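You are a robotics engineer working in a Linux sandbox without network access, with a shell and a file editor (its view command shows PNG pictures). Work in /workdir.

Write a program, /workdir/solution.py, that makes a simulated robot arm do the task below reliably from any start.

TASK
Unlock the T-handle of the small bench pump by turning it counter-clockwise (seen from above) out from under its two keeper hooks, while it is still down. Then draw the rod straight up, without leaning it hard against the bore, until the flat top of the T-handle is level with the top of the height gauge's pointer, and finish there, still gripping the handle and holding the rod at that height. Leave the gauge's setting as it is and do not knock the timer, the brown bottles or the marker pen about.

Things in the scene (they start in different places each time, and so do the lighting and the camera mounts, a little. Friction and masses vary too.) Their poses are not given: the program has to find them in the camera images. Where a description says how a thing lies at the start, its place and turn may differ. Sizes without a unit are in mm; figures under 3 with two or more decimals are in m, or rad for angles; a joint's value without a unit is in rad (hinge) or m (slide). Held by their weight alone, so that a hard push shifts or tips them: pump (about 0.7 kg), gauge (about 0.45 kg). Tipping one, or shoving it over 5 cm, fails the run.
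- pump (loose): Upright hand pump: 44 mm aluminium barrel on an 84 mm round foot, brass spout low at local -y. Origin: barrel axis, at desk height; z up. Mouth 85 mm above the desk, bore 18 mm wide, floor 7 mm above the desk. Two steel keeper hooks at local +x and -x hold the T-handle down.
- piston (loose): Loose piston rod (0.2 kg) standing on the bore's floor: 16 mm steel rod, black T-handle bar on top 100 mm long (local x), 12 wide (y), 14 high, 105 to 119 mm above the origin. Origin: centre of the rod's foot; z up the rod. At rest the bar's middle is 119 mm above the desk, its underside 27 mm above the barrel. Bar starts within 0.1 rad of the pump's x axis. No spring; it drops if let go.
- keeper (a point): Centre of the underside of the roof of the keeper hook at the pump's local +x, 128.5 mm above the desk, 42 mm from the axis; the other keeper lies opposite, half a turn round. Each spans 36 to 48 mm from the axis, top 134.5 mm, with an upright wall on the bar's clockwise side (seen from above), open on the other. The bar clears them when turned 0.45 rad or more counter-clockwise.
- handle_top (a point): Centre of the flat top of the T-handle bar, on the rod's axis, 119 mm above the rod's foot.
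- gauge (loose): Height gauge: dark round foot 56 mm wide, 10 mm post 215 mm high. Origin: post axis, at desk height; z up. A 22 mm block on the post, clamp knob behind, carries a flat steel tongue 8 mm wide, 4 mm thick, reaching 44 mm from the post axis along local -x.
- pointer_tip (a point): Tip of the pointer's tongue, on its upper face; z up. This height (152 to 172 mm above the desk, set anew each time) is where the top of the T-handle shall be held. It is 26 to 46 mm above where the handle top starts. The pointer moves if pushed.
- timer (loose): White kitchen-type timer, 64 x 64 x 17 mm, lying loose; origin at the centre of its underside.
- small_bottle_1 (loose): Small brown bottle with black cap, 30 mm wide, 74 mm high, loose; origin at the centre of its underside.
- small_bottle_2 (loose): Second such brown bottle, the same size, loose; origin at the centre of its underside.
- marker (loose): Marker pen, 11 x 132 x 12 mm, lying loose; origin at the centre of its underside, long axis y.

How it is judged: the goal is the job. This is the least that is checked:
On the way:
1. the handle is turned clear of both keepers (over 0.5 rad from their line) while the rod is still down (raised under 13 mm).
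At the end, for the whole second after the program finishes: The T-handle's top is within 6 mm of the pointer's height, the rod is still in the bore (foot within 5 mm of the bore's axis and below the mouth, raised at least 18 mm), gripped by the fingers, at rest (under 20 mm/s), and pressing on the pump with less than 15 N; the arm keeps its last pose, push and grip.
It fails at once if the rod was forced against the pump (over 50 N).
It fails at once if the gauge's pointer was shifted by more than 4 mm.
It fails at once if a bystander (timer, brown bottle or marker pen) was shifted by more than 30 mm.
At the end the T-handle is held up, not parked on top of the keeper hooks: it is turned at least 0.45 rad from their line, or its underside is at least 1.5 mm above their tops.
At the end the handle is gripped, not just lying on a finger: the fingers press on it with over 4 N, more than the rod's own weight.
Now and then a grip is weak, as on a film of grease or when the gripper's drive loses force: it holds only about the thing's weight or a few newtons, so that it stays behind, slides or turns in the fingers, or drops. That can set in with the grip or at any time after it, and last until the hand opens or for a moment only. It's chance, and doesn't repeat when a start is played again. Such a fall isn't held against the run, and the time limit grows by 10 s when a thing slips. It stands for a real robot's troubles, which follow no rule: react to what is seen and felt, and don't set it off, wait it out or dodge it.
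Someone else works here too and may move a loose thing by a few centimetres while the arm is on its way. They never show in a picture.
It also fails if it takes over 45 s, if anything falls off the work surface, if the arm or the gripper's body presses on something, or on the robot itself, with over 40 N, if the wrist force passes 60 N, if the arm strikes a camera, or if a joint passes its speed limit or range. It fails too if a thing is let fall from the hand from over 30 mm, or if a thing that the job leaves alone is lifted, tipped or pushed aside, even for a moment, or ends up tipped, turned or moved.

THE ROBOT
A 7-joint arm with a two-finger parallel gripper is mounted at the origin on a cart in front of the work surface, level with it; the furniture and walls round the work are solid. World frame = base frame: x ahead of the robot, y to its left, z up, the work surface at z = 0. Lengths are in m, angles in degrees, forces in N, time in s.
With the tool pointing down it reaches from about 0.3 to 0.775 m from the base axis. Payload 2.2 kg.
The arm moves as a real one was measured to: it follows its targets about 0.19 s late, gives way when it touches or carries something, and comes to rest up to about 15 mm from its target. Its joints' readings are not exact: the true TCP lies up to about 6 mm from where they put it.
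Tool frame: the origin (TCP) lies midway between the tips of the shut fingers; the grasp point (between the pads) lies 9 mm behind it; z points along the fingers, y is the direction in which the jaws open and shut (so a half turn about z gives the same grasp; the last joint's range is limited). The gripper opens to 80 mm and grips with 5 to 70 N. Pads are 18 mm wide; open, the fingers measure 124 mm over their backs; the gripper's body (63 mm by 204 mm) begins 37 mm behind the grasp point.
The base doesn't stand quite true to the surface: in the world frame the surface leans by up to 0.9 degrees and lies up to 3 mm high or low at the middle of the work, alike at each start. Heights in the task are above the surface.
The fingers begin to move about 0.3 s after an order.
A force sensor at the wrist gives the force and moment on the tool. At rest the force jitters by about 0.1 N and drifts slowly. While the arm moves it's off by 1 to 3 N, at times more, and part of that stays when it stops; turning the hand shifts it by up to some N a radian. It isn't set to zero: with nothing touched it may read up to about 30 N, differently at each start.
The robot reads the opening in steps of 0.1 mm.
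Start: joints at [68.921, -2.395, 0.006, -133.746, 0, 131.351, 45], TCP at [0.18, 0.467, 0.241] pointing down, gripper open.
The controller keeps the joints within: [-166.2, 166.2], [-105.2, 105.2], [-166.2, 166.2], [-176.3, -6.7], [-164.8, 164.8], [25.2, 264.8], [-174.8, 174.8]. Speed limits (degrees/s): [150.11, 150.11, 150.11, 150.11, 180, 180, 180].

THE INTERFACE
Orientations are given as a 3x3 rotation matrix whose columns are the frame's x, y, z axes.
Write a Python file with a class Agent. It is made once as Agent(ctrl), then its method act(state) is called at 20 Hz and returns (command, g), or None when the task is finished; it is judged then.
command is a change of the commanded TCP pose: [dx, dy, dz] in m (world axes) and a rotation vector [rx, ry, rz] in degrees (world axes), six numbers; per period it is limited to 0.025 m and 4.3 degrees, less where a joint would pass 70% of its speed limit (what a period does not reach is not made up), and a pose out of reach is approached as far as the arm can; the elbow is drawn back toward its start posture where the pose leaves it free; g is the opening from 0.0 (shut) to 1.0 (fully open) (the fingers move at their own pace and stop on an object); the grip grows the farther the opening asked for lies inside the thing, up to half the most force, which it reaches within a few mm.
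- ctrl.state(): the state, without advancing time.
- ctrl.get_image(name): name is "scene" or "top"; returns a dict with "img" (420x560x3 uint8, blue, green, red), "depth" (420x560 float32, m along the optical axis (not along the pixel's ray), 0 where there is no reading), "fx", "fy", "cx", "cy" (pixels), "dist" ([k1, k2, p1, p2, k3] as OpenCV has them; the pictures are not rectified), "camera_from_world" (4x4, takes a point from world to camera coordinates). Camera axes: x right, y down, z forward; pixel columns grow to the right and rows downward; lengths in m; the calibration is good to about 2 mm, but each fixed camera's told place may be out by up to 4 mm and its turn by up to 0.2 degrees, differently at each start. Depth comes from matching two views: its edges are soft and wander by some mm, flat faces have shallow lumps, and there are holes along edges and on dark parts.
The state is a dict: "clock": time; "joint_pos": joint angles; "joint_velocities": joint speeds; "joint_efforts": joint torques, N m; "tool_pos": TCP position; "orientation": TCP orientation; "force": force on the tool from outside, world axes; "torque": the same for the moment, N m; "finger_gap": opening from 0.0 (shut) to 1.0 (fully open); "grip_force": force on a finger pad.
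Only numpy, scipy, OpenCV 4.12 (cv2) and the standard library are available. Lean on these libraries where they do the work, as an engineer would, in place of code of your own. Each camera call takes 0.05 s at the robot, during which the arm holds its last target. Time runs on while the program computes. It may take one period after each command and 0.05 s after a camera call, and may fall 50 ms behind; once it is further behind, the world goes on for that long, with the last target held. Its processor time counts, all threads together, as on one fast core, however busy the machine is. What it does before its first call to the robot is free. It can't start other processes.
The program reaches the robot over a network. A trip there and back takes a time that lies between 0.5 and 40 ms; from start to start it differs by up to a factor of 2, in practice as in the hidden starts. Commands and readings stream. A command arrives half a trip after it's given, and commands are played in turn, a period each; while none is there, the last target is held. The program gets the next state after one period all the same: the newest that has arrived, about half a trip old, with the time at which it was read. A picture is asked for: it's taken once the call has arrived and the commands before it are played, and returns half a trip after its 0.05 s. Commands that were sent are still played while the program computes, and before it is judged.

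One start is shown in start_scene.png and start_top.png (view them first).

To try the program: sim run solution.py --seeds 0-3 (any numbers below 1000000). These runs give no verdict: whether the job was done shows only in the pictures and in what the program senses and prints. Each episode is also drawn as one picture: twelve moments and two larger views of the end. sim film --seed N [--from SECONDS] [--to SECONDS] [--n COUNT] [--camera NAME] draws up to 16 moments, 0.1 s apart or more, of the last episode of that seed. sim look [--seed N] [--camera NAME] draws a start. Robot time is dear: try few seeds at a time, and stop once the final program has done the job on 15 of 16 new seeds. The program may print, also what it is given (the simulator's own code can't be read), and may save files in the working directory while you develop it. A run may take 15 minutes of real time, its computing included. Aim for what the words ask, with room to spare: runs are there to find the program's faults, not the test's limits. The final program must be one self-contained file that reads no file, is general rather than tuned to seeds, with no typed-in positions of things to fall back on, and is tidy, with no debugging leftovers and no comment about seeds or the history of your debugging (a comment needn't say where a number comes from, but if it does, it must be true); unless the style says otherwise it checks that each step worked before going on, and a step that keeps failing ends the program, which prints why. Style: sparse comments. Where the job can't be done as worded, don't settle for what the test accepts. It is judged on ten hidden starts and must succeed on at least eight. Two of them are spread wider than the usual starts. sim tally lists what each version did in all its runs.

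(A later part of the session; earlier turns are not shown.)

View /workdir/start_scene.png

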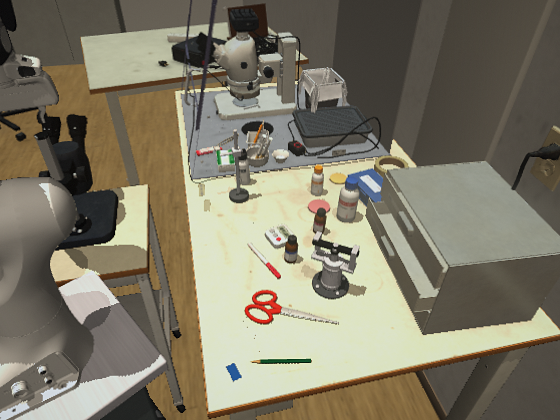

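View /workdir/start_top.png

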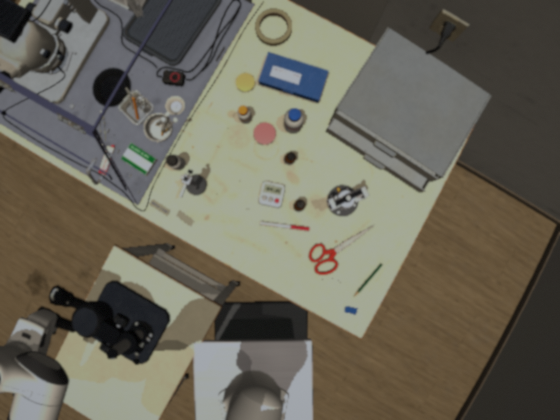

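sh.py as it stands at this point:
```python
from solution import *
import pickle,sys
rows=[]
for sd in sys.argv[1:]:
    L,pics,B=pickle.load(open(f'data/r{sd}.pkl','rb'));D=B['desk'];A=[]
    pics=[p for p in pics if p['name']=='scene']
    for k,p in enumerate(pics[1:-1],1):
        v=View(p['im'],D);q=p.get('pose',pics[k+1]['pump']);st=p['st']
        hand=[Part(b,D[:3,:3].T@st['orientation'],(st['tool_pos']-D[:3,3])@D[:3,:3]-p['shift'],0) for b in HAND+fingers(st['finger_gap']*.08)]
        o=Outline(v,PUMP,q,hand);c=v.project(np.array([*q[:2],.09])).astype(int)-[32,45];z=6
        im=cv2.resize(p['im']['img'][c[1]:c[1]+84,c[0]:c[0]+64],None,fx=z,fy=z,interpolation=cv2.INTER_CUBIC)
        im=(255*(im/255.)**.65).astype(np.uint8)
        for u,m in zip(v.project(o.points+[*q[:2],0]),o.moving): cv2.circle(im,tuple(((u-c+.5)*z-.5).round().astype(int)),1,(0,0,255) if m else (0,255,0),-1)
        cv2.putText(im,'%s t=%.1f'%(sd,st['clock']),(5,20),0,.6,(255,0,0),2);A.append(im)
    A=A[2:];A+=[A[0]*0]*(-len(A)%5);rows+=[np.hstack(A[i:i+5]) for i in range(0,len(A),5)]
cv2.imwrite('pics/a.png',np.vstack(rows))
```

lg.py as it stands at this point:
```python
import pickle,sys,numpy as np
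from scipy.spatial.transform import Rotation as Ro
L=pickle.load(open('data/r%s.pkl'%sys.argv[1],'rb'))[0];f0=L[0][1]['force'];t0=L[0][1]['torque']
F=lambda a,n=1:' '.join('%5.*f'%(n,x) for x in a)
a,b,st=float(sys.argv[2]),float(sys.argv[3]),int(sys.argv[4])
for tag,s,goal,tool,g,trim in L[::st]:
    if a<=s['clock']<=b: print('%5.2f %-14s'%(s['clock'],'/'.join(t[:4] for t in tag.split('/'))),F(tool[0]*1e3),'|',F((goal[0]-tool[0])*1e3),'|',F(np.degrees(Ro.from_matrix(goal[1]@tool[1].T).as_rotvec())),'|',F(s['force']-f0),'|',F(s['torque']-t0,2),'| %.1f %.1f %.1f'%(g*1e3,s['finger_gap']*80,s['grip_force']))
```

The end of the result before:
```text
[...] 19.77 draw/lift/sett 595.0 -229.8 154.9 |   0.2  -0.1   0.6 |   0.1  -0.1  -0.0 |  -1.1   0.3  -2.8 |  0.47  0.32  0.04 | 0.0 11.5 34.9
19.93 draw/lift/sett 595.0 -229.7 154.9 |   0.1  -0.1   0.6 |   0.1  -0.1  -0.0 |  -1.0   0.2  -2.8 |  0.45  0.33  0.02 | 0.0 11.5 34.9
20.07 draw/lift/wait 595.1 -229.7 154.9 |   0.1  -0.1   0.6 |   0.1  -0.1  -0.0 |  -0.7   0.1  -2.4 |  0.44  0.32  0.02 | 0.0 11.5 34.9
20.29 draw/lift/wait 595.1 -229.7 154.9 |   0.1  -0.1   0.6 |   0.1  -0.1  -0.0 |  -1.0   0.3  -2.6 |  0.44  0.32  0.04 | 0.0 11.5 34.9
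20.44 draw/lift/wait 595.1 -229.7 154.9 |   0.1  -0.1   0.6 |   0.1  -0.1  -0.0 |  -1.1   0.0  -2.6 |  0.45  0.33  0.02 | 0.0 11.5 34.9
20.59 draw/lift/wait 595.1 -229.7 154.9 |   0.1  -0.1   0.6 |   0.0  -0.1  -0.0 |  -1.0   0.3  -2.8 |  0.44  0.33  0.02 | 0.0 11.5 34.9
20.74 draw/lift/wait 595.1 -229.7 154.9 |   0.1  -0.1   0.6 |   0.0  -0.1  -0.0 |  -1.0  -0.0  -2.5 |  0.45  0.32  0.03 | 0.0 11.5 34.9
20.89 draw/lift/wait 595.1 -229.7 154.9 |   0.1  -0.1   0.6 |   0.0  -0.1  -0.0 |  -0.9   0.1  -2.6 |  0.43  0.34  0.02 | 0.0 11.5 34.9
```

```bash
cd /workdir; python3 sh.py 5 6 7 24; ls -t pics | head -5; python3 lg.py 24 9 15.5 3 | cut -c1-160
```

View /workdir/pics/a.png

```text
a.png
film_40_24.png
film_40_7.png
film_40_6.png
film_40_5.png
 9.05 unlo/grip/grip/clos 447.6 -83.8 127.6 |  -0.3  -0.8  -0.1 |  -0.1   0.0  -0.0 |   0.0  -0.5  -0.0 | -0.59 -0.06 -0.01 | 25.7 31.0 0.0
 9.20 unlo/grip/grip/clos 447.5 -84.3 127.6 |  -0.1  -0.2  -0.1 |  -0.1   0.0  -0.1 |   0.1  -0.7  -0.0 | -0.60 -0.05 -0.02 | 23.6 29.0 0.0
 9.35 unlo/grip/grip/clos 447.6 -84.2 127.6 |  -0.2  -0.3  -0.1 |  -0.2   0.1  -0.1 |  -0.0  -0.5   0.1 | -0.59 -0.05 -0.02 | 21.5 26.8 0.0
 9.50 unlo/grip/grip/clos 447.9 -84.1 127.6 |  -0.6  -0.5  -0.1 |  -0.1   0.1  -0.2 |  -0.1  -0.8   0.3 | -0.60 -0.07 -0.04 | 19.4 24.8 0.0
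 9.65 unlo/grip/grip/clos 447.8 -84.1 127.6 |  -0.5  -0.5  -0.1 |  -0.1   0.1  -0.2 |   0.8  -0.6   0.1 | -0.54 -0.20 -0.07 | 17.3 22.6 0.3
 9.80 unlo/grip/grip/clos 448.0 -84.1 128.0 |   0.2  -0.4  -0.4 |  -0.1   0.2  -0.2 |   0.5  -0.6   0.8 | -0.52 -0.20 -0.09 | 16.2 20.6 0.3
 9.95 unlo/grip/grip/clos 448.8 -84.0 128.3 |  -0.6  -0.4  -0.8 |  -0.0   0.1  -0.2 |  -0.0  -0.3   0.4 | -0.58 -0.08 -0.04 | 14.1 18.5 0.1
10.10 unlo/grip/grip/clos 449.0 -83.9 128.2 |  -0.4  -0.5  -0.7 |  -0.1   0.1  -0.1 |   1.2  -0.2   0.2 | -0.51 -0.30 -0.11 | 12.5 17.1 0.6
10.25 unlo/grip/grip/clos 449.5 -83.9 128.3 |   0.5  -0.3  -0.8 |  -0.0   0.2  -0.1 |   2.3  -0.1  -0.1 | -0.53 -0.54 -0.21 | 11.9 15.2 1.2
10.40 unlo/grip/grip/clos 450.8 -84.0 128.3 |  -0.4  -0.2  -0.8 |  -0.0   0.2  -0.1 |   0.0  -0.4   0.3 | -0.51 -0.09 -0.04 | 0.0 13.2 0.3
10.55 unlo/grip/grip/clos 451.8 -84.3 128.2 |  -1.3   0.1  -0.7 |   0.0   0.2  -0.1 |  -0.4  -0.4   1.4 | -0.43 -0.05 -0.04 | 0.0 12.2 0.8
10.70 unlo/grip/grip/clos 451.8 -84.3 128.2 |  -1.3   0.1  -0.7 |  -0.0   0.2  -0.0 |   0.4   0.0   1.2 | -0.38 -0.13 -0.05 | 0.0 11.6 19.5
10.85 unlo/grip/grip/clos/wait 451.7 -84.3 128.2 |  -1.3   0.0  -0.7 |  -0.1   0.2  -0.0 |   0.3  -0.1   1.3 | -0.41 -0.15 -0.08 | 0.0 11.3 35.0
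11.00 unlo/trac      451.7 -84.2 128.2 |  -1.2   0.0  -0.7 |  -0.1   0.2   0.1 |   0.5  -0.0   1.6 | -0.38 -0.17 -0.06 | 0.0 11.3 35.0
11.15 unlo/trac      451.6 -84.2 128.2 |  -1.2  -0.0  -0.7 |  -0.0   0.1   1.9 |   0.7   0.0   2.4 | -0.34 -0.20 -0.07 | 0.0 11.3 35.0
11.30 unlo/trac      451.8 -84.4 128.2 |  -1.3   0.1  -0.7 |   0.2   0.2   4.9 |  -0.3   0.0   1.3 | -0.32 -0.09 -0.05 | 0.0 11.3 35.0
11.45 unlo/trac      451.3 -84.4 128.2 |  -0.9   0.2  -0.7 |   0.3   0.2   7.2 |  -0.3   0.6   0.6 | -0.33 -0.14 -0.08 | 0.0 11.3 35.0
11.60 unlo/trac      450.8 -84.5 128.2 |  -0.3   0.2  -0.7 |   0.3   0.1   8.7 |   0.1  -0.2   1.3 | -0.39 -0.11 -0.06 | 0.0 11.3 35.0
11.75 unlo/trac      450.3 -84.7 128.1 |   0.2   0.4  -0.6 |   0.3   0.1   9.2 |  -0.3  -0.8   0.8 | -0.45 -0.09 -0.04 | 0.0 11.3 35.0
11.90 unlo/trac      449.9 -84.8 128.1 |   0.6   0.6  -0.6 |   0.3   0.0   8.7 |  -0.0  -0.9   1.5 | -0.49 -0.07 -0.02 | 0.0 11.3 35.0
12.05 unlo/trac      449.8 -84.8 128.1 |   0.7   0.6  -0.6 |   0.4   0.0   7.3 |  -1.3  -1.8   1.4 | -0.53 -0.06  0.00 | 0.0 11.3 35.1
12.20 unlo/trac      449.4 -85.1 128.1 |   1.1   0.9  -0.6 |   0.4  -0.0   4.9 |  -0.9  -1.5   1.7 | -0.57  0.04  0.05 | 0.0 11.3 35.1
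12.35 unlo/sett      449.1 -85.5 128.1 |   1.3   1.3  -0.6 |   0.4  -0.1   2.1 |  -1.5  -1.0   2.4 | -0.53  0.08  0.06 | 0.0 11.3 35.1
12.50 unlo/sett      449.0 -85.6 128.1 |   1.4   1.4  -0.6 |   0.4  -0.1   0.9 |  -1.3  -1.6   2.1 | -0.51  0.10  0.07 | 0.0 11.3 35.1
12.65 unlo/sett      449.0 -85.7 128.1 |   1.5   1.5  -0.6 |   0.3  -0.1   0.5 |  -1.3  -1.1   2.7 | -0.45  0.08  0.04 | 0.0 11.3 35.1
12.80 unlo/sett      449.0 -85.8 128.1 |   1.5   1.6  -0.6 |   0.2  -0.0   0.4 |  -1.3  -1.4   2.7 | -0.45  0.18  0.06 | 0.0 11.3 35.1
12.95 unlo/open      449.0 -85.7 128.1 |   1.5   1.5  -0.6 |   0.1  -0.0   0.3 |  -1.9  -1.8   2.8 | -0.53  0.25  0.09 | 24.0 11.3 35.1
13.10 unlo/open      449.0 -85.7 128.1 |   1.5   1.5  -0.6 |   0.1   0.0   0.2 |  -2.3  -1.7   3.0 | -0.56  0.28  0.12 | 24.0 11.3 35.1
13.25 unlo/open      449.0 -85.6 128.1 |   1.4   1.4  -0.5 |   0.1   0.0   0.2 |  -0.2  -1.5   1.0 | -0.49 -0.32 -0.03 | 24.0 13.0 0.6
13.40 draw/wait      451.4 -83.6 127.8 |  -0.9  -0.7  -0.3 |   0.1   0.1  -0.1 |   0.7  -1.0   1.5 | -0.36 -0.35 -0.08 | 24.0 23.0 0.9
13.62 draw/wait      452.7 -83.5 127.8 |  -2.2  -0.7  -0.3 |   0.0   0.2  -0.1 |   0.1  -0.6   1.9 | -0.32 -0.25 -0.06 | 24.0 24.0 1.1
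13.77 draw/grip/grip/clos 451.9 -83.8 128.0 |  -1.5  -0.4  -0.4 |   0.0   0.1  -0.0 |   0.6  -0.6   1.0 | -0.31 -0.47 -0.11 | 21.9 24.0 0.5
13.92 draw/grip/grip/clos 451.3 -83.6 127.9 |  -0.9  -0.6  -0.3 |   0.0   0.1  -0.0 |  -0.4  -1.1   0.5 | -0.51 -0.37 -0.01 | 19.8 24.0 0.0
14.07 draw/grip/grip/clos 449.9 -83.6 127.0 |   0.5  -0.6   0.5 |  -0.0  -0.1   0.0 |   0.1  -1.1  -0.3 | -0.50 -0.37 -0.04 | 17.7 23.0 0.0
14.22 draw/grip/grip/clos 449.9 -83.8 127.0 |   0.6  -0.4   0.5 |  -0.0  -0.1   0.0 |   0.6  -0.9  -0.1 | -0.51 -0.41 -0.05 | 15.6 20.9 0.0
14.37 draw/grip/grip/clos 449.9 -83.9 127.0 |   0.2  -0.6   0.5 |  -0.0  -0.1   0.0 |  -0.5  -1.5   0.1 | -0.64 -0.22  0.04 | 14.0 18.9 0.6
14.52 draw/grip/grip/clos 449.7 -84.7 127.0 |  -0.7  -0.6   0.5 |  -0.0  -0.1   0.1 |  -0.8  -1.5   0.1 | -0.63 -0.10  0.04 | 13.4 16.7 0.7
14.67 draw/grip/grip/clos 449.0 -85.6 126.8 |  -0.7  -0.2   0.7 |  -0.1  -0.0   0.1 |   0.1  -0.8   0.7 | -0.45 -0.28 -0.04 | 12.3 14.7 2.6
14.82 draw/grip/grip/clos 448.2 -85.6 126.9 |   0.1  -0.3   0.6 |  -0.1  -0.0   0.0 |   0.1  -1.0   0.1 | -0.50 -0.38 -0.02 | 0.0 13.8 4.6
14.97 draw/grip/grip/clos 448.3 -85.6 127.4 |   0.0  -0.3   0.1 |  -0.1   0.0   0.0 |   0.5  -1.2  -0.1 | -0.49 -0.44 -0.06 | 0.0 13.2 2.8
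15.12 draw/grip/grip/clos 448.4 -85.6 127.7 |  -0.1  -0.2  -0.2 |  -0.1   0.0   0.0 |   0.7  -1.2  -1.0 | -0.63 -0.44 -0.05 | 0.0 11.6 22.3
15.27 draw/grip/grip/clos/wait 448.4 -85.6 127.7 |  -0.1  -0.2  -0.1 |  -0.1   0.0   0.0 |   0.6  -0.9  -0.4 | -0.56 -0.38 -0.03 | 0.0 11.4 35.1
15.42 draw/lift/move/trac 448.4 -85.6 127.7 |  -0.1  -0.2  -0.1 |  -0.1   0.0   0.0 |   0.5  -1.1  -0.3 | -0.58 -0.39 -0.04 | 0.0 11.4 35.1
```

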